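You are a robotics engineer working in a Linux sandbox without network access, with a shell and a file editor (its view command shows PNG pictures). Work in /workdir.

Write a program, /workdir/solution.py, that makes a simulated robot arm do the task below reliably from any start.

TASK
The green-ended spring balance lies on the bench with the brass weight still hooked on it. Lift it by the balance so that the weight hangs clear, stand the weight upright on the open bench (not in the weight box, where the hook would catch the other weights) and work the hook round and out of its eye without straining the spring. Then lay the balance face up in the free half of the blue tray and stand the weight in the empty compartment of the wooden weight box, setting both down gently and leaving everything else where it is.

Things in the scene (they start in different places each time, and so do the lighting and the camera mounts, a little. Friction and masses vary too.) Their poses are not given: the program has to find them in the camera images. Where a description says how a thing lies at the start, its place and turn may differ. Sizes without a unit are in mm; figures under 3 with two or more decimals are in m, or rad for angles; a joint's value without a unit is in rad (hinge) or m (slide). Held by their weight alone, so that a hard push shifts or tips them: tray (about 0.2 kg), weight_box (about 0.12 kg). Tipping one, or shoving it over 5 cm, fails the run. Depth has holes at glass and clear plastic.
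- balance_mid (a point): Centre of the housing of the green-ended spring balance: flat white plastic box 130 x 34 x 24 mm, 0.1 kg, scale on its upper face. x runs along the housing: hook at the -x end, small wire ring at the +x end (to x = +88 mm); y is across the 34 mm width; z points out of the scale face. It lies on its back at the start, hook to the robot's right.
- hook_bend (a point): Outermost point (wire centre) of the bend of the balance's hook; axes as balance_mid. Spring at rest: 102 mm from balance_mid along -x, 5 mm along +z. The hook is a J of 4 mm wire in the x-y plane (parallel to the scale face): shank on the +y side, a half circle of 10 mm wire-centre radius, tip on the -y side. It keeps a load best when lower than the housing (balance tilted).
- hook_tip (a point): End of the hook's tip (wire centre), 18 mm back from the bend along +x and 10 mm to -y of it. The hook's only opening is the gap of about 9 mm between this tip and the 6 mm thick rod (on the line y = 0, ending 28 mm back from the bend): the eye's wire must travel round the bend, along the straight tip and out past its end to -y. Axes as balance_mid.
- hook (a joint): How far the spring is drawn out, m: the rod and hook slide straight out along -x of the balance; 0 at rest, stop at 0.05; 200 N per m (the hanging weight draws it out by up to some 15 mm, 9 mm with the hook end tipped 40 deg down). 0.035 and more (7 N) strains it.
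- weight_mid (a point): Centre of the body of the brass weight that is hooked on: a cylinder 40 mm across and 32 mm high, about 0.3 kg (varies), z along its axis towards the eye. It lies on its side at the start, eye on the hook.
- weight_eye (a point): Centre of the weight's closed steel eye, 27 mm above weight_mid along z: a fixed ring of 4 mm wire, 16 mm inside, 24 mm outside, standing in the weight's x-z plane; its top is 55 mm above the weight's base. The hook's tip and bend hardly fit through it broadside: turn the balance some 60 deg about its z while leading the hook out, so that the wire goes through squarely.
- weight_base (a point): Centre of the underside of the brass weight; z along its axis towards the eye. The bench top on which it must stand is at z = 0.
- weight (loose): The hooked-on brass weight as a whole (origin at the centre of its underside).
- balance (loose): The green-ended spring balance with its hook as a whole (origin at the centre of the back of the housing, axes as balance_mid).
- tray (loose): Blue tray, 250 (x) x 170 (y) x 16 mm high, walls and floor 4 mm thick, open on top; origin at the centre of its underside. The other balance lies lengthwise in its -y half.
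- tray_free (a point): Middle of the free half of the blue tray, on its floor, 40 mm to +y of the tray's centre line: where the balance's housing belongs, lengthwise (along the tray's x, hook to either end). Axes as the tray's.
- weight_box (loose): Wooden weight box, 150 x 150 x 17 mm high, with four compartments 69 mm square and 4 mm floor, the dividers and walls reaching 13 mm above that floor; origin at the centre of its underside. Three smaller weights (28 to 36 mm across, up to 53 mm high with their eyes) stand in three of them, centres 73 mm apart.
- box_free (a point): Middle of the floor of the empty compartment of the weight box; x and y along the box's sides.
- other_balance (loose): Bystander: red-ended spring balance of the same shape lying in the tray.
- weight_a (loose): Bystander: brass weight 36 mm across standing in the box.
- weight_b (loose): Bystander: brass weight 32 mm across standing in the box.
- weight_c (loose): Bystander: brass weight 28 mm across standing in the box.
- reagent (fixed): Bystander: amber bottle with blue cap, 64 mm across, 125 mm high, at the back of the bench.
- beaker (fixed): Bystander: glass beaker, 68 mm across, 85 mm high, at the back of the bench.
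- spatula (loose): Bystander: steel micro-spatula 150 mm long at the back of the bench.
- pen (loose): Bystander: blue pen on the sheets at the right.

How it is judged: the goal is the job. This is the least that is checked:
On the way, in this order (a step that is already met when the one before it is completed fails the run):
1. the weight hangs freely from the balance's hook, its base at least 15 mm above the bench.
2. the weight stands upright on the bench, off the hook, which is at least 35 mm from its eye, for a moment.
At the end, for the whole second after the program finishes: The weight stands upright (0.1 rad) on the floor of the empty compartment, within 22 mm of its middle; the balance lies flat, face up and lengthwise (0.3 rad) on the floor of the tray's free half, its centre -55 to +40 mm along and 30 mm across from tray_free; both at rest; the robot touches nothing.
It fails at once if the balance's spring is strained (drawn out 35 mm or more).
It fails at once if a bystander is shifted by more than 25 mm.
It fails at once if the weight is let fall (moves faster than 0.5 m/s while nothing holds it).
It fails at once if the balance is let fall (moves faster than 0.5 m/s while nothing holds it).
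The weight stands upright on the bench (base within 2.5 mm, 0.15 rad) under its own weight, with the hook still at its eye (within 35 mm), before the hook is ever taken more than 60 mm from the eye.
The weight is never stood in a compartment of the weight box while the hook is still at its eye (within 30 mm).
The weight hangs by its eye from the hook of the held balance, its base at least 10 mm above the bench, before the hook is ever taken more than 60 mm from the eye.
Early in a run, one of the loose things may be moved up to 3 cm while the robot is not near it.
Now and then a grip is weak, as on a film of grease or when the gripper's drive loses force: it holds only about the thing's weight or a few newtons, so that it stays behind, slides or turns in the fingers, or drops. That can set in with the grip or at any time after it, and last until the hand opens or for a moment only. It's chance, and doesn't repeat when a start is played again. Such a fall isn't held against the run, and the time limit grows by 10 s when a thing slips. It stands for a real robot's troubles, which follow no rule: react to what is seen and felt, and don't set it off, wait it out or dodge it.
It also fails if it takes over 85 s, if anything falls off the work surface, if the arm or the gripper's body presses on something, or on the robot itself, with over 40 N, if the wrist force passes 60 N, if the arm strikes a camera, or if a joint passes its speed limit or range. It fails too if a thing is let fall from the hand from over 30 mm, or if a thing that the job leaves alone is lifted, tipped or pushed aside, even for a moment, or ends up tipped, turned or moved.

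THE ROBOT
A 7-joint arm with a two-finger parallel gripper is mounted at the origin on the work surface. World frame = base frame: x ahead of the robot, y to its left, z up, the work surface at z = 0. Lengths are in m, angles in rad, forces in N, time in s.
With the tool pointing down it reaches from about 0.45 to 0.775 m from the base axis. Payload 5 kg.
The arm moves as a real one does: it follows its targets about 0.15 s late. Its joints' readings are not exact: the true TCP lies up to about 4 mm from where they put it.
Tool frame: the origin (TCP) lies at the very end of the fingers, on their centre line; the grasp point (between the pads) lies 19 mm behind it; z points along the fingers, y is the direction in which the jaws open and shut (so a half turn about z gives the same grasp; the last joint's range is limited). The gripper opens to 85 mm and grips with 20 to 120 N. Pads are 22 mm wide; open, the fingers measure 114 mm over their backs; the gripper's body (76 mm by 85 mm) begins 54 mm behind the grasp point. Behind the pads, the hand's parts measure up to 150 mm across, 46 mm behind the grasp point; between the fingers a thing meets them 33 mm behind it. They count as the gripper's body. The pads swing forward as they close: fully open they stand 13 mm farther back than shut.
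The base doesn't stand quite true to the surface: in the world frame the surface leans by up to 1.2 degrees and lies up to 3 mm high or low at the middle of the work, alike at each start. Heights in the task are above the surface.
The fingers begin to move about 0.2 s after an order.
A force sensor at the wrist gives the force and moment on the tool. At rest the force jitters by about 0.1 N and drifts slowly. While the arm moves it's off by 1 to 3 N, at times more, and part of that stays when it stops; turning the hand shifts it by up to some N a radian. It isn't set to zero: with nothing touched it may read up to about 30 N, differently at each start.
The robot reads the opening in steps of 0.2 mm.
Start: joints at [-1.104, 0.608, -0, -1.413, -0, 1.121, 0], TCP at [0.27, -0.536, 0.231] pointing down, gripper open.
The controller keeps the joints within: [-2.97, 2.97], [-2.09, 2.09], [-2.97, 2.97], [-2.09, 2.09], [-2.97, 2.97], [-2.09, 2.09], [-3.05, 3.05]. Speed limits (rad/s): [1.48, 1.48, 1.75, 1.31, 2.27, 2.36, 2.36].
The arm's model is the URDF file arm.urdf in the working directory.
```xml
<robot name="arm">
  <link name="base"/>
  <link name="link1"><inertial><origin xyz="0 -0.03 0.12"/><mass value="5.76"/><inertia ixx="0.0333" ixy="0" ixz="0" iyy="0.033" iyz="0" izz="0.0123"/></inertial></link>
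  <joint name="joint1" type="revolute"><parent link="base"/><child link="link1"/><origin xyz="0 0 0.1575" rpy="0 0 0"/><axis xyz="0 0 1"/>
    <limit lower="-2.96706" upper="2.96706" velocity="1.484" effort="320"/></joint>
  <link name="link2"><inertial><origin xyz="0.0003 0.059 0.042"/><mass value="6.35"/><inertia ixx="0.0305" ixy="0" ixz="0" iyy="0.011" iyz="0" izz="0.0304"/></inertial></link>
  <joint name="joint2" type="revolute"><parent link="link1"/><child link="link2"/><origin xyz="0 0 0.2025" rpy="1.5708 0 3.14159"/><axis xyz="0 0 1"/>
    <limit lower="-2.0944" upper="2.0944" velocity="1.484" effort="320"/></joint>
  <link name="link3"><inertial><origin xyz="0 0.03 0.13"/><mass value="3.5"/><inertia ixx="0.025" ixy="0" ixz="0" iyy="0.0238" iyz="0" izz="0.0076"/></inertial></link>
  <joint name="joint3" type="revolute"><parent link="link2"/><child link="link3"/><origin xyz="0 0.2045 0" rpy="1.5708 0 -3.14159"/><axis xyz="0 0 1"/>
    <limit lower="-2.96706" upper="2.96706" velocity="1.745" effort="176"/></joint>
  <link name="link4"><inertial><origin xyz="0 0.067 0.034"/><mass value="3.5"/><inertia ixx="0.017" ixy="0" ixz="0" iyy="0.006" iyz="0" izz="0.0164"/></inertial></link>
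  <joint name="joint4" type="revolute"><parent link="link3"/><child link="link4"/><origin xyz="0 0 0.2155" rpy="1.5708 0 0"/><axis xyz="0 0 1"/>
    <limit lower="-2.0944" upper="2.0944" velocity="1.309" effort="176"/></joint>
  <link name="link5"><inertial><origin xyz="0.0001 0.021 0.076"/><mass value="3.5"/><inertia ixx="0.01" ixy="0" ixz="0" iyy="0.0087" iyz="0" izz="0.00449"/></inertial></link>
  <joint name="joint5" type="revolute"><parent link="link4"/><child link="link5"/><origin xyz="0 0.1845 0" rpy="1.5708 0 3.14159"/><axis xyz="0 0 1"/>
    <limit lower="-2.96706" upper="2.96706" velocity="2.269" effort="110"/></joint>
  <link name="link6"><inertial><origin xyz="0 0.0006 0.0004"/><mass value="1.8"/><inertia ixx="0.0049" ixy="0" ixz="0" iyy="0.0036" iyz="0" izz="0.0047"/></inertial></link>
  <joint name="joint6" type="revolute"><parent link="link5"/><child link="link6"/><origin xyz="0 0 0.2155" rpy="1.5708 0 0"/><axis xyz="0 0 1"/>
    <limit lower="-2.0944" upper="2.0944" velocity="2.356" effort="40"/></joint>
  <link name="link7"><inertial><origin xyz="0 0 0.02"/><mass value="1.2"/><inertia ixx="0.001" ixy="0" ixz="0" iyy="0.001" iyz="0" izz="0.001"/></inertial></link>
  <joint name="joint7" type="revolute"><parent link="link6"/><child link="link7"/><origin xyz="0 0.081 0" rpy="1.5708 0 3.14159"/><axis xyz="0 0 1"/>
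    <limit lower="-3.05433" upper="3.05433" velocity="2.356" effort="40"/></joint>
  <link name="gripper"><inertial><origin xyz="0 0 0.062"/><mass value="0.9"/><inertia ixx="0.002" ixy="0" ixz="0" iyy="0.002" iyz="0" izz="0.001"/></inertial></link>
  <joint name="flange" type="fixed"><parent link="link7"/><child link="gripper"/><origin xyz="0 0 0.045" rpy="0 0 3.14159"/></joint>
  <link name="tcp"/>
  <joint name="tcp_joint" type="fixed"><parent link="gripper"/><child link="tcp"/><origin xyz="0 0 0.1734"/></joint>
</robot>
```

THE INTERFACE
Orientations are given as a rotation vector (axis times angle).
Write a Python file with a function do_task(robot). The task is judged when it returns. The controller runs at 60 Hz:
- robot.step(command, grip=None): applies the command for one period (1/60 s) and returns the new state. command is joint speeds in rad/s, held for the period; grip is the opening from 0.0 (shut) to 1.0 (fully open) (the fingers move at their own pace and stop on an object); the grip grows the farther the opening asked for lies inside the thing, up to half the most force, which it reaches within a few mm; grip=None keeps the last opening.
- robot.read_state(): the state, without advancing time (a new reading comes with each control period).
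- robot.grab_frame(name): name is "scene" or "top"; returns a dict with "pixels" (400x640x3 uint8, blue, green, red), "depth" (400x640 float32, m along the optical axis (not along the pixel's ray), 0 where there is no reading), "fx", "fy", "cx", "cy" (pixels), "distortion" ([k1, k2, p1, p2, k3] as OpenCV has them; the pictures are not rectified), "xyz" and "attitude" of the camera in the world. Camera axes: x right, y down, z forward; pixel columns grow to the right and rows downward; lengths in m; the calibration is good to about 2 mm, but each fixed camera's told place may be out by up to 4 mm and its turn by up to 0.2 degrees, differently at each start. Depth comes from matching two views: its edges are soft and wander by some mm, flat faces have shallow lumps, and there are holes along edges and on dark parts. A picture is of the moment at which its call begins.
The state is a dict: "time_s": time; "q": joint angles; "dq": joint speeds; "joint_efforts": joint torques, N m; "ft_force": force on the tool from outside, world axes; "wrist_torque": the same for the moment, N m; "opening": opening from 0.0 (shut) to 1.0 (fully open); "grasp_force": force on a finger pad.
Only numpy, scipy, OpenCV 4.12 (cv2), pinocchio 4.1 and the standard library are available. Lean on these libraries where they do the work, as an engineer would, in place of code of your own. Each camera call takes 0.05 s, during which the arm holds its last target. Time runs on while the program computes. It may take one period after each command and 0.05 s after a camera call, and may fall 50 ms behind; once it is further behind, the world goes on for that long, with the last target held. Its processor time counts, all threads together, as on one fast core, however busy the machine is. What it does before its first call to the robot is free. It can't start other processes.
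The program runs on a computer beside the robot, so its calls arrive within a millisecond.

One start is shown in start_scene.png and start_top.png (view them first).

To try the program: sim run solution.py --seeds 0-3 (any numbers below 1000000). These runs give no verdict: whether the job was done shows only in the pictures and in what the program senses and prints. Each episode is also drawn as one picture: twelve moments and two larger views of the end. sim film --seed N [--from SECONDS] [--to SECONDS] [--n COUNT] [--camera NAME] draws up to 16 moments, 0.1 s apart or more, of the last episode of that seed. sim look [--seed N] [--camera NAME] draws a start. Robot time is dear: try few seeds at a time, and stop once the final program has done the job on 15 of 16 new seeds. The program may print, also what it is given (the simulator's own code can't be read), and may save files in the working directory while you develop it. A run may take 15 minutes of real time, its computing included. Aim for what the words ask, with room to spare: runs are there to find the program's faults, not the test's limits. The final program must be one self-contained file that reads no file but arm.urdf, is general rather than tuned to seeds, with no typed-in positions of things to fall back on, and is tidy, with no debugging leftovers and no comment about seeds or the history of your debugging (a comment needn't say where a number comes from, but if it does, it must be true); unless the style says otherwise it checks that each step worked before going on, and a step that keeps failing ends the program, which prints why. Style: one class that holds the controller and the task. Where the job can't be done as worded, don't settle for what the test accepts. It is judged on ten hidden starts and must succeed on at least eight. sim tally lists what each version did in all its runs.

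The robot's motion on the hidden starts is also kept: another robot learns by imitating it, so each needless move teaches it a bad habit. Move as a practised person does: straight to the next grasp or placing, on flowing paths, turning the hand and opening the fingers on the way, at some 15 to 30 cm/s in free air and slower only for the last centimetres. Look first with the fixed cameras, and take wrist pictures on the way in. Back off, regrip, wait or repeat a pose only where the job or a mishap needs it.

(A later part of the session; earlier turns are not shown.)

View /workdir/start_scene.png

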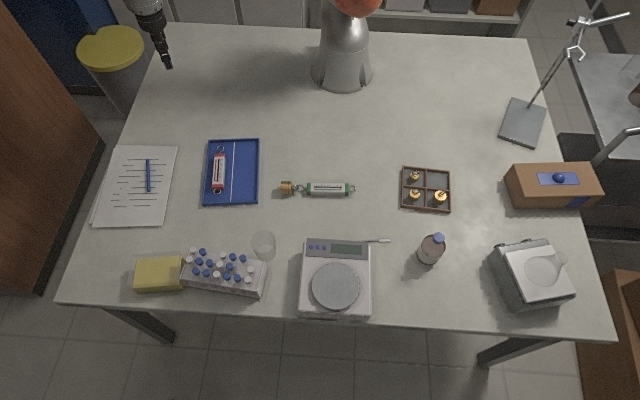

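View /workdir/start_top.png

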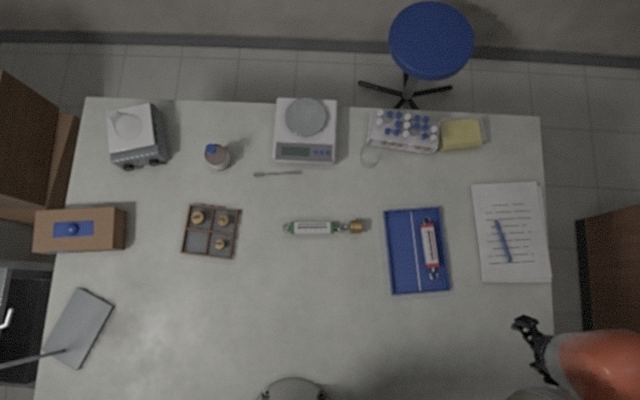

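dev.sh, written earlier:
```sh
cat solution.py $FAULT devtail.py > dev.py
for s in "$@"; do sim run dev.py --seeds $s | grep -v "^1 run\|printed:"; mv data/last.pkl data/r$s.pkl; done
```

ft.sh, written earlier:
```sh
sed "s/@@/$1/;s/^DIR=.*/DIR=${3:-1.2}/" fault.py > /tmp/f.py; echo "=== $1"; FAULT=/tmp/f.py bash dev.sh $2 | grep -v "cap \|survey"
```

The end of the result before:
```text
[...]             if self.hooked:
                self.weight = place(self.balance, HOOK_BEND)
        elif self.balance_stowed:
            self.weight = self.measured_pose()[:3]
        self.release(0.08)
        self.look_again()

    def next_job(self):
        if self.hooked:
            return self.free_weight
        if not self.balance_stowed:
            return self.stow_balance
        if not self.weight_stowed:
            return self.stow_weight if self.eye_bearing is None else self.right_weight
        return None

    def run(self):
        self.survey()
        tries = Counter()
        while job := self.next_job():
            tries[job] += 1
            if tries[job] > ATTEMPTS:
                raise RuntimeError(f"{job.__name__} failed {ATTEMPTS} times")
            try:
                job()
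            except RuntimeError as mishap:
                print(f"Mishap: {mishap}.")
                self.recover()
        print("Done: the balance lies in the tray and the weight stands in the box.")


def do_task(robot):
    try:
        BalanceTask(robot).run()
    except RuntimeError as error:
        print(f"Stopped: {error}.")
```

```bash
cd /workdir && sim film --seed 115 --from 4.4 --to 6.5 --n 16; sim film --seed 115 --from 9.8 --to 11.6 --n 16; sim film --seed 104 --from 9.4 --to 10.9 --n 16; sim film --help | head -20
```

```text
picture: /workdir/pics/part_4_115.png
picture: /workdir/pics/part_5_115.png
picture: /workdir/pics/part_6_104.png
usage: sim film [-h] [--seed SEED] [--from START] [--to STOP] [--n N]
                [--camera CAMERA]

options:
  -h, --help       show this help message and exit
  --seed SEED
  --from START
  --to STOP
  --n N
  --camera CAMERA
```

View /workdir/pics/part_4_115.png

View /workdir/pics/part_5_115.png

View /workdir/pics/part_6_104.png

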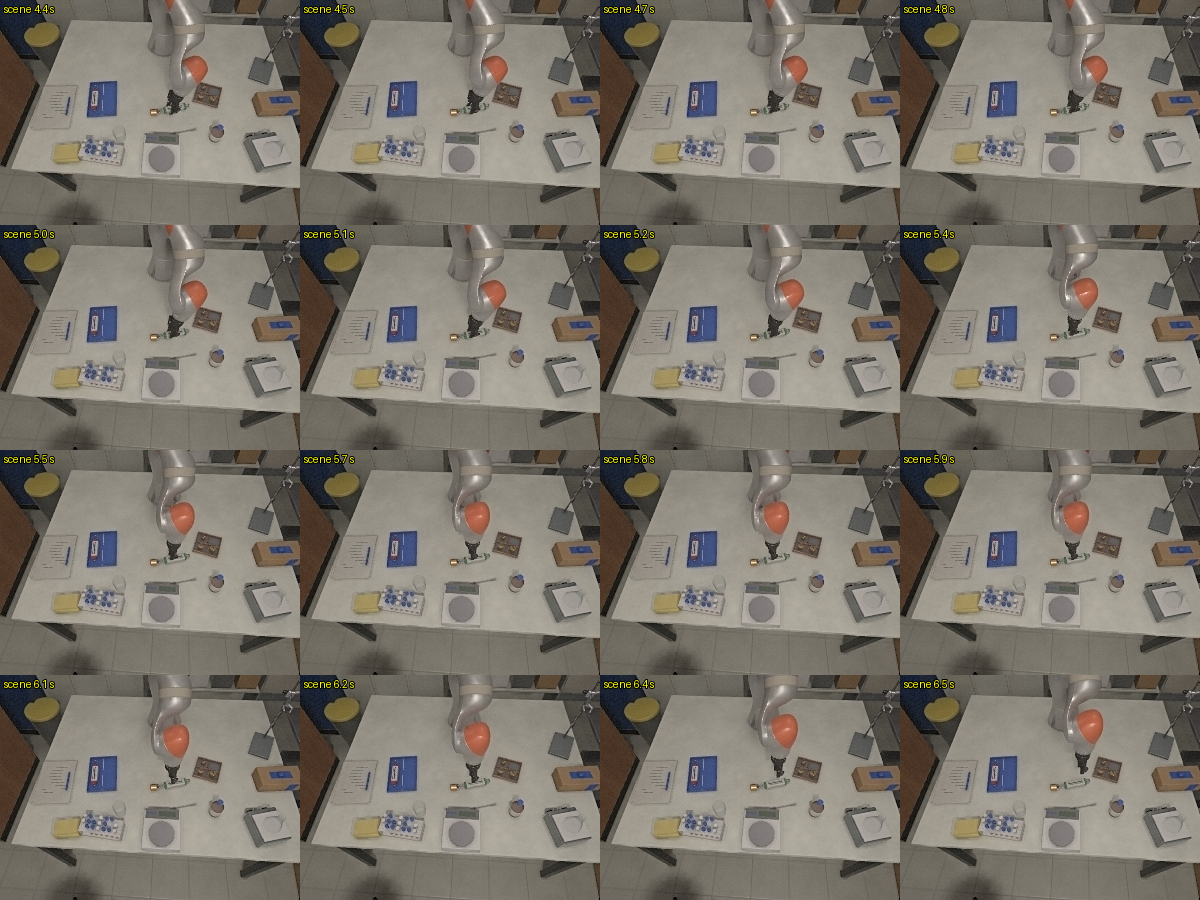

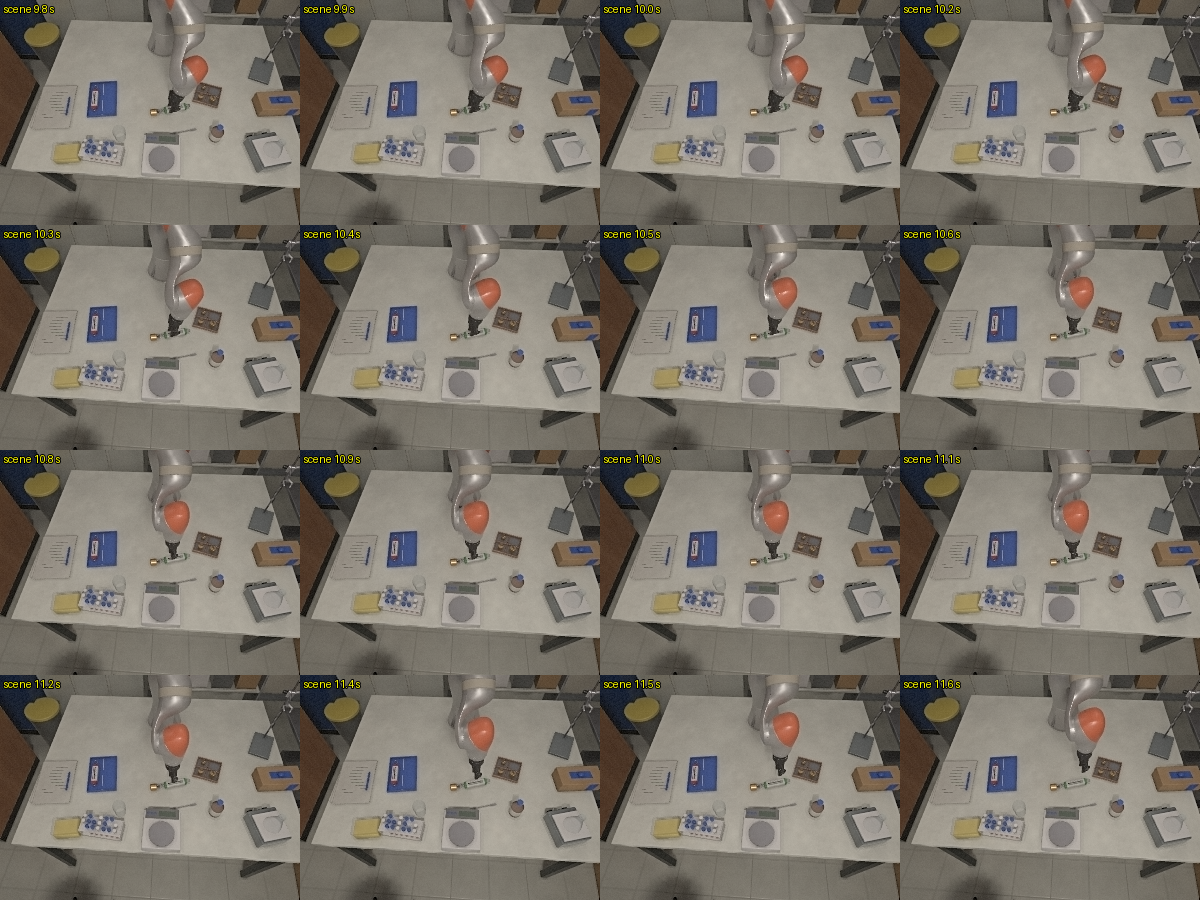

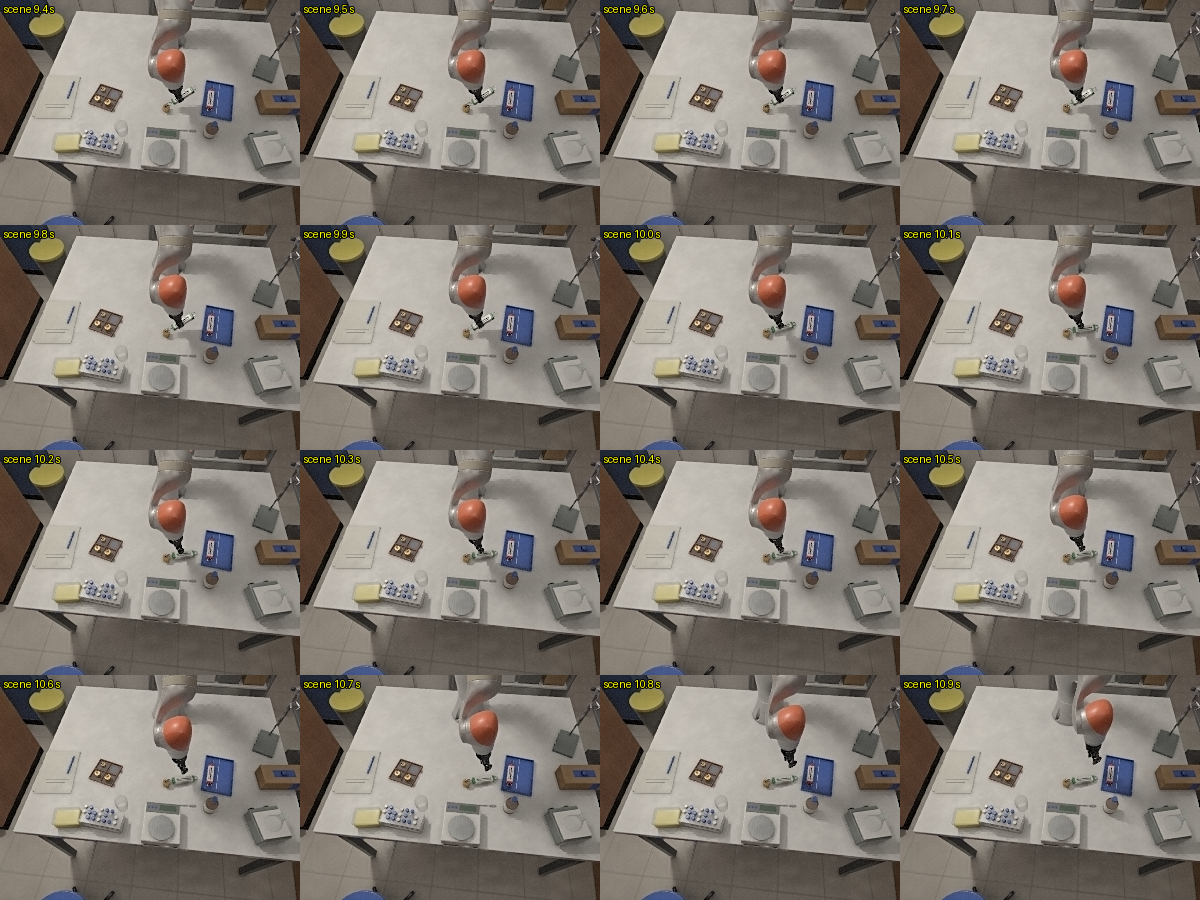

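```bash
cd /workdir && sed -n 325,690p solution.py
```

```bash
cd /workdir && cat dev.sh ft.sh ed.py; ls; cat fault*.py 2>/dev/null | head -150; sim film --seed 104 --from 7.0 --to 10.2 --n 4; sim film --seed 104 --from 9.8 --to 10.2 --n 1
```

```text
        colour = frame["pixels"].astype(np.float32)
        colour /= np.median(colour[130:270:4, 160:480:4].reshape(-1, 3), axis=0)
        b, g, r = cv2.split(colour)
        total = b + g + r + 0.15
        camera, depth = self.cameras[name], frame["depth"]
        height = np.where(depth > 0, camera["origin"][2] + camera["rays"][..., 2] * depth, 0)
        green = g - r - 0.3 * np.maximum(b - r, 0)
        brass = np.minimum(g, r) - b - 0.5 * np.maximum(0.7 * r + 0.3 * b - g, 0)
        return dict(camera, depth=depth, light=total,
                    green=cv2.GaussianBlur(green / total, (3, 3), 0),
                    brass=(height < 0.11) * brass / total,
                    wood=(height < 0.05) * (2 * r - g - b) / total,
                    blue=(height < 0.05) * (b - np.maximum(g, r)) / total)

    def views(self):
        return [self.view(name) for name in self.cameras]

    @staticmethod
    def sample(view, channel, points):
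        """Values of a channel where the points (a list or a grid) appear in the picture."""
        local = (points - view["origin"]) @ view["axes"]
        flat = local[..., :2] / local[..., 2:]
        r2 = (flat ** 2).sum(axis=-1, keepdims=True)
        k1, k2 = view["distortion"][:2]
        pixels = flat * (1 + r2 * (k1 + k2 * r2)) * view["matrix"].diagonal()[:2] + view["matrix"][:2, 2]
        grid = pixels.astype(np.float32).reshape(-1, *pixels.shape[-2:])
        method = cv2.INTER_NEAREST if channel == "depth" else cv2.INTER_LINEAR
        return cv2.remap(view[channel], grid, None, method).reshape(points.shape[:-1])

    def map_of(self, view, channel, height, grid=MAP):
        return self.sample(view, channel, np.dstack([grid, np.full(grid.shape[:2], height)]))

    @staticmethod
    def cloud(view):
        seen = view["depth"] > 0
        return view["rays"][seen] * view["depth"][seen][:, None] + view["origin"]

    def fit_container(self, view, name, known):
        """Match a container's walls in one view. Returns its pose and the match's strength."""
        channel, full, height, on, off = PATTERNS[name]
        points = np.vstack([on, off])
        signs = np.r_[np.full(len(on), 1 / len(on)), np.full(len(off), -1 / len(off))]
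        image = cv2.GaussianBlur(np.clip(self.map_of(view, channel, height), 0, full), (3, 3), 0)
        radius = int(np.linalg.norm(points, axis=1).max() / CELL) + 1
        allowed = WORK_AREA if known is None else np.linalg.norm(MAP - known[:2], axis=2) < 0.05
        yaws = np.arange(-np.pi / 2, np.pi / 2, 0.09) if known is None else known[3] + np.array([-0.1, 0, 0.1])
        candidates = []
        for yaw in yaws:
            kernel = np.zeros((2 * radius + 1,) * 2, np.float32)
            cells = np.round((points @ attitude(yaw).T)[:, :2] / CELL).astype(int) + radius
            np.add.at(kernel, tuple(cells.T), signs)
            score = cv2.filter2D(image, -1, kernel, borderType=cv2.BORDER_CONSTANT)[allowed]
            candidates.append((score.max(), *MAP[allowed][score.argmax()], yaw))
        scale = np.array([0.001, 0.001, 0.01])
        start = np.array(max(candidates)[1:]) / scale
        if name == "tray":
            # Its outline is the foot of the walls that face the camera and the rim of the others.
            extent = points[:, :2] / HALF_SIZE[name]
            outward = extent * (abs(extent) == abs(extent).max(axis=1, keepdims=True))
            sight = (start[:2] * scale[:2] - view["origin"][:2]) @ attitude(start[2] * scale[2])[:2, :2]
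            points[:, 2] = height * np.sign(outward @ sight)

        def misfit(p):
            x, y, yaw = p * scale
            return -signs @ np.clip(self.sample(view, channel, place(pose_at((x, y), height, yaw), points)), 0, full)

        fit = minimize(misfit, start, method="Nelder-Mead",
                       options=dict(initial_simplex=np.vstack([start, start + 3 * np.eye(3)]), xatol=0.3))
        x, y, yaw = fit.x * scale
        return pose_at((x, y), 0.0, yaw), -fit.fun / full

    def find_container(self, views, name):
        """Update the pose of tray or box from the views that show enough of it."""
        known = self.containers.get(name)
        fits = []
        for view in views:
            pose, strength = self.fit_container(view, name, known)
            # A box partly hidden by the arm also fits, less well, half a compartment off.
            jumped = name == "box" and known is not None and np.linalg.norm((pose - known)[:2]) > 0.012
            usual = self.first_strength.setdefault((view["name"], name), strength)
            if strength < max(0.15, (0.87 if jumped else 0.65) * usual):
                continue
            if known is None:
                known = self.turn_to_free_part(view, name, pose)
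            pose[3] = known[3] + wrap(pose[3] - known[3], np.pi / 2)
            fits.append((strength, pose))
        if known is None:
            raise RuntimeError(f"the {name} is not to be seen")
        if fits:
            best = max(fits, key=lambda fit: fit[0])[1]
            known = np.mean([pose for _, pose in fits if np.linalg.norm((pose - best)[:2]) < 0.015], axis=0)
        self.containers[name] = known

    def turn_to_free_part(self, view, name, pose):
        """Of a container's symmetric poses, the one with its free part towards +y (the box's: +x +y)."""
        if name == "tray":
            turns, patch = np.arange(2) * np.pi, outline((0.05, 0.005)) + [0, 0.04, 0.025]
        else:
            turns, patch = np.arange(4) * np.pi / 2, outline((0.005, 0.005), (0.012, 0.012)) + COMPARTMENT + 0.025 * UP
        poses = [pose_at(pose, 0.0, wrap(pose[3] + turn)) for turn in turns]
        return min(poses, key=lambda turned: self.sample(view, "brass", place(turned, patch)).mean())

    @staticmethod
    def green_caps(view):
        """Green patches that could be ends of the balance, each as (ray, position by depth, strength)."""
        green = view["green"]
        caps = []
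        for row, col in np.argwhere((green > 0.016) & (green == cv2.dilate(green, np.ones((9, 9))))):
            window = np.s_[max(row - 10, 0):row + 11, max(col - 10, 0):col + 11]
            strength = green[row, col]
            weights = np.clip(green[window], 0, 0.06) - min(0.55 * strength, 0.035)
            _, labels = cv2.connectedComponents((weights > 0).astype(np.uint8))
            inside = labels == labels[min(row, 10), min(col, 10)]
            depth = view["depth"][window][inside]
            if depth.any():
                ray = np.average(view["rays"][window][inside], axis=0, weights=weights[inside])
                point = view["origin"] + ray * np.median(depth[depth > 0])
                if 0.25 < point[0] < 0.75 and abs(point[1]) < 0.56 and -0.02 < point[2] < 0.25:
                    caps.append((ray / np.linalg.norm(ray), point, strength))
        return caps

    @staticmethod
    def cap_offset(view, pose, end, ray):
        """Offset, across the ray, of the middle of the faces that an end cap (-1 or +1) shows."""
        normals = np.array([[0, 0, 1], [0, 1, 0], [0, -1, 0], [end, 0, 0]])
        half = np.array([HOUSING[0] - CAP_X, *HOUSING[1:]])
        shown = np.maximum(-normals @ attitude(*pose[3:]).T @ ray, 0) / (abs(normals) @ half) + 1e-6
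        middle = place(pose, np.average(normals * half, axis=0, weights=shown) + [end * CAP_X, 0, 0]) - view["origin"]
        return middle - ray * (middle @ ray)

    def see_balance(self, view, hook_towards, flat):
        """Pose of the balance lying loose, from its two ends and the height of its face, or None."""
        caps = self.green_caps(view)
        pairs = [(a, b) for a in caps for b in caps if (b[1] - a[1]) @ hook_towards < 0]
        scores = [min(a[2], b[2]) * np.exp(-((np.linalg.norm(a[1] - b[1]) - 2 * CAP_X) / 0.016) ** 2) for a, b in pairs]
        if max(scores, default=0) < 0.01:
            return None
        hook_end, ring_end = pairs[np.argmax(scores)]
        along = ring_end[1] - hook_end[1]
        pose = pose_at((hook_end[1] + ring_end[1]) / 2, HOUSING[2], np.arctan2(along[1], along[0]))

        def fit_on_plan(pose):
            def offsets(p):
                trial = pose_at(p, pose[2], p[2], pose[4])
                return np.r_[self.cap_offset(view, trial, -1, hook_end[0]),
                             self.cap_offset(view, trial, 1, ring_end[0])]

            p = least_squares(offsets, pose[[0, 1, 3]], method="lm", xtol=1e-4).x
            return pose_at(p, pose[2], p[2], pose[4])

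        pose = fit_on_plan(pose)
        if flat:
            return pose
        points = self.cloud(view)
        points = (points[abs(points[:, 1] - pose[1]) < 0.07] - pose[:3] * [1, 1, 0]) @ attitude(pose[3])
        face = points[(abs(points - [0, 0, 0.045]) < [0.052, 0.009, 0.033]).all(axis=1)]
        if len(face) > 40:
            slope, height = np.polyfit(face[:, 0], face[:, 2], 1)
            if height > 2 * HOUSING[2] + 0.003:
                pose[2], pose[4] = height - HOUSING[2], np.arctan(slope)
                pose = fit_on_plan(pose)
        return pose

    def find_balance(self, views):
        """Update the pose of the loose balance. Returns its pose in each view."""
        first = self.balance is None
        hook_towards = np.array([0.0, -1.0, 0.0]) if first else -heading(self.balance[3])
        poses = [self.see_balance(view, hook_towards, flat=first) for view in views]
        if all(pose is None for pose in poses):
            raise RuntimeError("the balance is not to be seen")
        seen = np.array([pose for pose in poses if pose is not None])
        seen[:, 3] = seen[0, 3] + wrap(seen[:, 3] - seen[0, 3])
        self.balance = seen.mean(axis=0) if np.linalg.norm((seen[0] - seen[-1])[:2]) < 0.02 else seen[-1]
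        return poses

    def see_weight(self, view, near, radius):
        """Centre of the brass body within a radius of a point, taken to be at its height, or None."""
        steps = np.arange(-radius - 0.03, radius + 0.03, 0.002)
        offsets = np.dstack(np.meshgrid(steps, steps, indexing="ij"))
        grid = offsets + near[:2]
        brass = self.map_of(view, "brass", near[2], grid)
        brass[self.clearance_from("box", grid) < 0.008] = 0
        smooth = cv2.blur(brass, (13, 13)) * (np.linalg.norm(offsets, axis=2) < radius)
        peak = np.unravel_index(smooth.argmax(), smooth.shape)
        if smooth[peak] < 0.03:
            return None
        body = (brass > 0.5 * smooth[peak]) & (np.linalg.norm(offsets - offsets[peak], axis=2) < 0.036)
        hull = cv2.moments(cv2.convexHull((offsets[body] * 1000).astype(np.float32)))
        if hull["m00"] < 900:
            return None
        return near + np.array([hull["m10"], hull["m01"], 0]) / hull["m00"] / 1000

    def find_weight(self, views, radius):
        """Update the weight's place if it is seen within a radius of its last one."""
        near = np.r_[self.weight[:2], WEIGHT_MID]
        seen = [point for point in (self.see_weight(view, near, radius) for view in views) if point is not None]
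        if seen:
            # Where the views disagree, trust the last: the arm hides less from the scene camera.
            self.weight = np.mean([point for point in seen if np.linalg.norm(point - seen[-1]) < 0.008], axis=0)
        return bool(seen)

    def find_weight_in_box(self, view):
        """Update the weight's place if its top shows in the free compartment; by depth, as wood is like brass."""
        points = self.cloud(view)
        points = points[abs(points[:, 2] - 0.044) < 0.015]
        points = points[np.linalg.norm((points - place(self.containers["box"], COMPARTMENT))[:, :2], axis=1) < 0.045]
        if len(points) < 35:
            return False
        self.weight = np.r_[np.median(points[:, :2], axis=0), FLOOR + WEIGHT_MID]
        return True

    def toppled_scores(self, view, centre, bearings):
        """How much better than a standing weight the view fits one lying with its eye at each bearing."""
        steps = np.linspace(-0.04, 0.04, 81)
        brass = self.map_of(view, "brass", centre[2], np.dstack(np.meshgrid(steps, steps)) + centre[:2])
        brass = np.clip(brass, 0, np.median(brass[28:53, 28:53]))
        sight = centre - view["origin"]
        rims = np.array([WEIGHT_WIDTH / 2 * heading(angle) + end * WEIGHT_MID * UP
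                         for angle in bearings for end in (-1, 1)])

        def match(turn):
            points = np.vstack([rims, 0.025 * UP]) @ turn.T
            shadow = points[:, :2] - points[:, 2:] * sight[:2] / sight[2]
            pixels = np.round((shadow * 1000 + 36) * 16).astype(np.int32)  # 1 mm pixels, in sixteenths
            body, eye = np.zeros((2, 73, 73), np.float32)
            cv2.fillConvexPoly(body, cv2.convexHull(pixels[:-1]), 1.0, shift=4)
            if turn[:, 2] @ sight < 0:
                cv2.circle(eye, pixels[-1].tolist(), 8 * 16, 0.4, -1, shift=4)
            return cv2.matchTemplate(brass, cv2.GaussianBlur(body * (1 - eye), (0, 0), 3), cv2.TM_CCOEFF_NORMED).max()

        shape = np.array([match(attitude(bearing, -np.pi / 2)) for bearing in bearings]) - match(np.eye(3))
        light = np.log(view["light"])
        detail = abs(cv2.GaussianBlur(light, (0, 0), 0.6) - cv2.GaussianBlur(light, (0, 0), 1.3))
        beside = self.sample(dict(view, detail=cv2.GaussianBlur(detail, (0, 0), 0.8)), "detail",
                             centre + 0.034 * np.array([heading(bearing) for bearing in bearings]))
        return shape + np.minimum(beside / 0.03, 1) * (0.04 if view["name"] == "top" else 0.015)

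    def toppled_bearing(self, views):
        """Bearing of the eye if both cameras show the weight lying on the open bench, else None."""
        centres = [self.see_weight(view, np.r_[self.weight[:2], 0.018], 0.03) for view in views]
        if self.clearance(self.weight, "tray", "box") < 0.02 or any(centre is None for centre in centres):
            return None
        bearings = np.radians(np.arange(0, 360, 10))
        scores = sum(self.toppled_scores(view, centre, bearings) for view, centre in zip(views, centres))
        return bearings[scores.argmax()] if scores.max() > 0.07 else None

    def map_obstacles(self, view):
        """Distance from each map cell to the nearest tall thing; glass shows as a hole in the depth."""
        points = self.cloud(view)
        cells = np.round((points[:, :2] - MAP[0, 0]) / CELL).astype(int)
        keep = ((cells >= 0) & (cells < MAP.shape[:2])).all(axis=1) & (points[:, 2] < 0.15)
        heights = np.zeros(MAP.shape[:2], np.float32)
        np.maximum.at(heights, tuple(cells[keep].T), points[keep, 2])
        heights = cv2.medianBlur(heights, 3)
        holes = (self.map_of(view, "depth", 0.04) == 0).astype(np.uint8)
        heights[cv2.morphologyEx(holes, cv2.MORPH_OPEN, np.ones((3, 3))) > 0] = 0.1
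        heights[self.clearance_from("box", MAP) == 0] = 0
        heights[np.linalg.norm(MAP - self.weight[:2], axis=2) < 0.04] = 0
        self.room = CELL * cv2.distanceTransform((heights < 0.045).astype(np.uint8), cv2.DIST_L2, 5)

    def clearance(self, points, *containers):
        """Distance in plan from points to the tall things and to the named containers."""
        cells = np.round((points[..., :2] - MAP[0, 0]) / CELL).astype(int)
        cells = np.clip(cells, 0, np.array(MAP.shape[:2]) - 1)
        tall = self.room[cells[..., 0], cells[..., 1]]
        return np.min([tall, *(self.clearance_from(name, points) for name in containers)], axis=0)

    def clearance_from(self, name, points):
        pose = self.containers[name]
        outside = abs((points[..., :2] - pose[:2]) @ attitude(pose[3])[:2, :2]) - HALF_SIZE[name]
        return np.linalg.norm(np.maximum(outside, 0), axis=-1)

    def survey(self):
        """Find everything, and shift the cameras so that they agree on where the balance lies."""
        views = self.views()
        for camera, pose in zip(self.cameras.values(), self.find_balance(views)):
            if pose is not None and np.linalg.norm((pose - self.balance)[:2]) < 0.01:
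                camera["origin"][:2] += (self.balance - pose)[:2]
        self.find_container(views, "tray")
        self.find_container(views, "box")
        self.weight = place(self.balance, HOOK_BEND - [0.03, 0, 0])
        self.map_obstacles(views[0])
        if not self.find_weight(views, 0.05):
            raise RuntimeError("no weight is to be seen at the hook")

    def take_stock(self):
        """Look at everything again with the hand empty, and note what is left to do."""
        views = self.views()
        self.find_container(views, "tray")
        self.find_container(views, "box")
        self.find_balance(views)
        if not (self.find_weight_in_box(views[-1]) or self.find_weight(views, 0.04) or self.find_weight(views, 0.30)):
            raise RuntimeError("the weight is not to be seen")
        tray, box = self.containers["tray"], self.containers["box"]
        if self.clearance_from("tray", self.balance) == 0:
            self.balance[2] = max(self.balance[2], FLOOR + HOUSING[2])
        self.hooked = np.linalg.norm((place(self.balance, HOOK_BEND) - self.weight)[:2]) < 0.045
        if not (self.hooked or self.has_stood):
            raise RuntimeError("the weight came off the hook before it was stood on the bench")
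        offset = (self.balance[:3] - place(tray, [0, TRAY_SPOT, FLOOR + HOUSING[2]])) @ attitude(tray[3])
        self.balance_stowed = ((abs(offset) < [0.03, 0.02, 0.005]).all() and abs(self.balance[4]) < 0.11
                               and abs(wrap(self.balance[3] - tray[3], np.pi)) < 0.2)
        offset = (self.weight - place(box, COMPARTMENT)) @ attitude(box[3])
        self.weight_stowed = (abs(offset[:2]) < 0.015).all()
        self.eye_bearing = None if self.hooked else self.toppled_bearing(views)

    def cap_in_hand(self, view, pose, end, reach):
        """The strongest green patch within reach of one end of the held balance, or None."""
        expected = place(pose, [end * CAP_X, 0, 0])
        near = [cap for cap in self.green_caps(view) if np.linalg.norm(cap[1] - expected) < reach]
        return max(near, key=lambda cap: cap[2], default=None)

    def align_cameras_to_hand(self, view):
        """The jaws have centred the balance, which shows the cameras' error across it."""
        self.steer_balance()
        pose = self.measured_pose()
        cap = self.cap_in_hand(view, pose, -1, 0.02)
        if cap is not None:
            across = heading(pose[3] + np.pi / 2)
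            shift = across * (self.cap_offset(view, pose, -1, cap[0]) @ across) / (1 - (cap[0] @ across) ** 2)
            for camera in self.cameras.values():
                camera["origin"] += shift

    def balance_has_slipped(self, view):
        """Check the balance's seat in the fingers; if that has changed, take over the new one."""
        self.steer_balance()
        pose = self.measured_pose()
        tcp, lean = self.grip
        end = 1
        cap = self.cap_in_hand(view, pose, end, 0.08)
        if cap is None:
            end = -1
            cap = self.cap_in_hand(view, pose, end, 0.04)
        if cap is None:
            return True
        ray, point, _ = cap
        pads = place(pose, tcp * [1, 0, 0])

        def shifted(change):
            angles = pose[3], pose[4] + change[3]
            return np.r_[pads + attitude(*angles) @ (change[:3] - [tcp[0], 0, 0]), angles]

        def misfit(change):
            trial = shifted(change)
            depth_error = (place(trial, [end * CAP_X, 0, 0.008]) - point) @ ray
            return np.r_[self.cap_offset(view, trial, end, ray) / 0.003, depth_error / 0.007,
                         change / [0.01, 0.004, 0.003, 0.3]]

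        # The jaws allow no shift along y: that part of the fit only soaks up the camera's error.
        seat = shifted(least_squares(misfit, np.zeros(4), method="lm", xtol=1e-3).x * [1, 0, 1, 1])
        if np.linalg.norm(place(seat, [end * CAP_X, 0, 0]) - place(pose, [end * CAP_X, 0, 0])) < 0.012:
            return False
        self.grip = (place(pose, tcp) - seat[:3]) @ attitude(*seat[3:]), lean + seat[4] - pose[4]
        self.steer_balance()
        return True

    # -------------------------------------------------------------------- task

    def pick_up_balance(self, seat):
        """Grip the housing with the TCP at `seat`, looking once more on the way in."""
        self.steer(seat, BALANCE_LEAN)
        self.opening = 0.062 if self.clearance(self.balance, "tray", "box") > 0.03 else 0.050
        self.move(raised(self.balance, 0.085), TRAVEL_SPEED)
        seen = self.see_balance(self.view("scene"), -heading(self.balance[3]), flat=True)
        if seen is not None and self.balance[2] == HOUSING[2]:
            moved = np.linalg.norm(place(seen, HOOK_BEND) - place(self.balance, HOOK_BEND))
```

```text
cat solution.py $FAULT devtail.py > dev.py
for s in "$@"; do sim run dev.py --seeds $s | grep -v "^1 run\|printed:"; mv data/last.pkl data/r$s.pkl; done
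sed "s/@@/$1/;s/^DIR=.*/DIR=${3:-1.2}/" fault.py > /tmp/f.py; echo "=== $1"; FAULT=/tmp/f.py bash dev.sh $2 | grep -v "cap \|survey"
s=open('solution.py').read()
def rep(a,b):
    global s
    assert s.count(a)==1,(s.count(a),a)
    s=s.replace(a,b)
def between(a,b,new):
    global s
    i=s.index(a); j=s.index(b,i); s=s[:i]+new+s[j:]
def save(): open('solution.py','w').write(s)
arm.urdf
core.py
data
dev.py
dev.sh
devtail.py
ed.py
exp1.py
fault.py
ft.sh
g2.py
geo.py
grab.py
id.py
l2.py
l3.py
look.py
pics
plot.py
solution.py
start_scene.png
start_top.png
t1.py
t10.py
t11.py
t12.py
t2.py
t3.py
t4.py
t5.py
t6.py
t7.py
t8.py
t9.py
v1.py
v2.py
ve.py
vr.py
vs.py
import os
MODE='@@'
def FAULT(c):
    real=c.robot; st=dict(on=False,done=False,t=0)
    class P:
        def grab_frame(_,n): return real.grab_frame(n)
        def step(_,v,g):
            if st['on']:
                st['t']+=1
                if not c.held_width or st['t']>st['n']: st['on']=False
                else: g=st['g']/0.085 if st['g']>0.036 else st['g']/0.085 if c.state['grasp_force']>0.05 or st['t']<20 or not st.setdefault('z',[]).append(1) and len(st['z'])<25 else g
            return real.step(v,g)
    c.robot=P()
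    def arm(name,g,n=1e9,after=False):
        f=getattr(c,name)
        def w(*a,**k):
            if after: r=f(*a,**k)
            if not st['done']: st.update(on=True,done=True,g=g,n=n); print('  FAULT',MODE)
            return r if after else f(*a,**k)
        w.__name__=name; setattr(c,name,w)
    if MODE=='hang': arm('carry_weight',0.0335)
    if MODE=='hangdrop': arm('carry_weight',0.037,25)
    if MODE=='lift': arm('raise_weight',0.0343)
    if MODE=='lead': arm('lead_hook_out',0.0343)
    if MODE=='stow': arm('stow_balance',0.0343)
    if MODE=='moved':
        f0=c.survey
        def sv():
            f0(); c.balance+=[.02,-.022,0,.12,0]; c.weight+=[.02,-.022,0]; c.containers['tray']+=[-.02,.022,0,.08,0]; c.containers['box']+=[.022,.02,0,-.1,0]
        c.survey=sv
    if MODE=='tray':
        f1=c.take_stock
        def ts():
            f1()
            if not st['done']: st['done']=True; c.balance_stowed=False
        c.take_stock=ts
    if MODE=='miss':
        f=c.lead_hook_out
        def w(b):
            if not st['done']:
                st['done']=True; keep=list(LEAD_OUT); LEAD_OUT[2:]=[((6.8,6.0,43,-60,21),0.005)]; r=f(b); LEAD_OUT[:]=keep; return r
            return f(b)
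        c.lead_hook_out=w
    if MODE=='topple':
        f=c.stow_weight
        def w():
            if st['done']: return f()
            st['done']=True; c.steer(); c.opening=0.0; p=c.weight.copy(); d=heading(DIR); y=wrap(DIR,np.pi)
            c.opening=.066; c.steer(np.zeros(3),-np.radians(35)); up=pose_at(p,.016,np.pi/2); c.move(raised(up,.07),.28); c.move(up,.08); c.hold(.3); c.close_on('w',.04); c.move(raised(up,.03),.1); ly=pose_at(p,.02,np.pi/2,-np.pi/2*.85); c.move(raised(ly,.02),.2); c.set_down('w',raised(ly,.002),.004); c.release(.08); c.steer(); c.opening=.07; g=pose_at(p,.012,np.pi/2 if DIR>0 else -np.pi/2); c.move(raised(g,.06),.28); c.move(g,.1); c.hold(.3); c.close_on('w',.04); g2=pose_at(p,.012,g[3]-np.pi/2+wrap(DIR-0.0)*1.0 if DIR>0 else g[3]+wrap(DIR-np.pi/2)); c.move(raised(g,.015),.1); c.move(raised(g2,.015),.25); c.set_down('w',g2,.001); c.release(.06); c.look_again()
        w.__name__='stow_weight'; c.stow_weight=w
    if MODE=='collect':
        def w():
            c.eye_bearing=DIR; truth=[]
            c.steer(); c.opening=.066; p=c.weight.copy(); y=0.0
            # lay it down
            c.steer(np.zeros(3),-np.radians(35)); up=pose_at(p,.016,np.pi/2)
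            c.move(raised(up,.07),.28); c.move(raised(up,.0),.08); c.hold(.3); c.close_on('w',.04); c.move(raised(up,.03),.1)
            ly=pose_at(p,.02,np.pi/2,-np.pi/2*.85); c.move(raised(ly,.02),.2); c.set_down('w',raised(ly,.002),.004); c.release(.08); b=np.pi/2
            for i in range(7):
                c.look_again(); truth.append((c.state['time_s'],b)); print('TRUTH',c.state['time_s'],np.degrees(wrap(b)))
                if c.state['time_s']>72: break
                az=np.arctan2(c.weight[1],c.weight[0]); y=az+wrap(b-az-.5,np.pi)+.5-0.0; y=az+wrap(b-az+.45,np.pi)-.45
                c.steer(); c.opening=.07; g=pose_at(c.weight,.012,y); c.move(raised(g,.06),.28); c.move(g,.1); c.hold(.3); c.close_on('w',.04)
                g2=pose_at([.53,DIR*(i%3-1),0],.012,y+.9); c.move(raised(g,.015),.1); c.move(raised(g2,.015),.25); c.set_down('w',g2,.001); c.release(.06); b+=.9
            c.marks.append(('truth',truth,0)); raise SystemExit
        def w2():
            try: w()
            except SystemExit: c.weight_stowed=True
        w2.__name__='stow_weight'; c.stow_weight=w2; c.weight_lie=lambda v:None
DIR=1.2
picture: /workdir/pics/part_7_104.png
picture: /workdir/pics/part_8_104.png
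```

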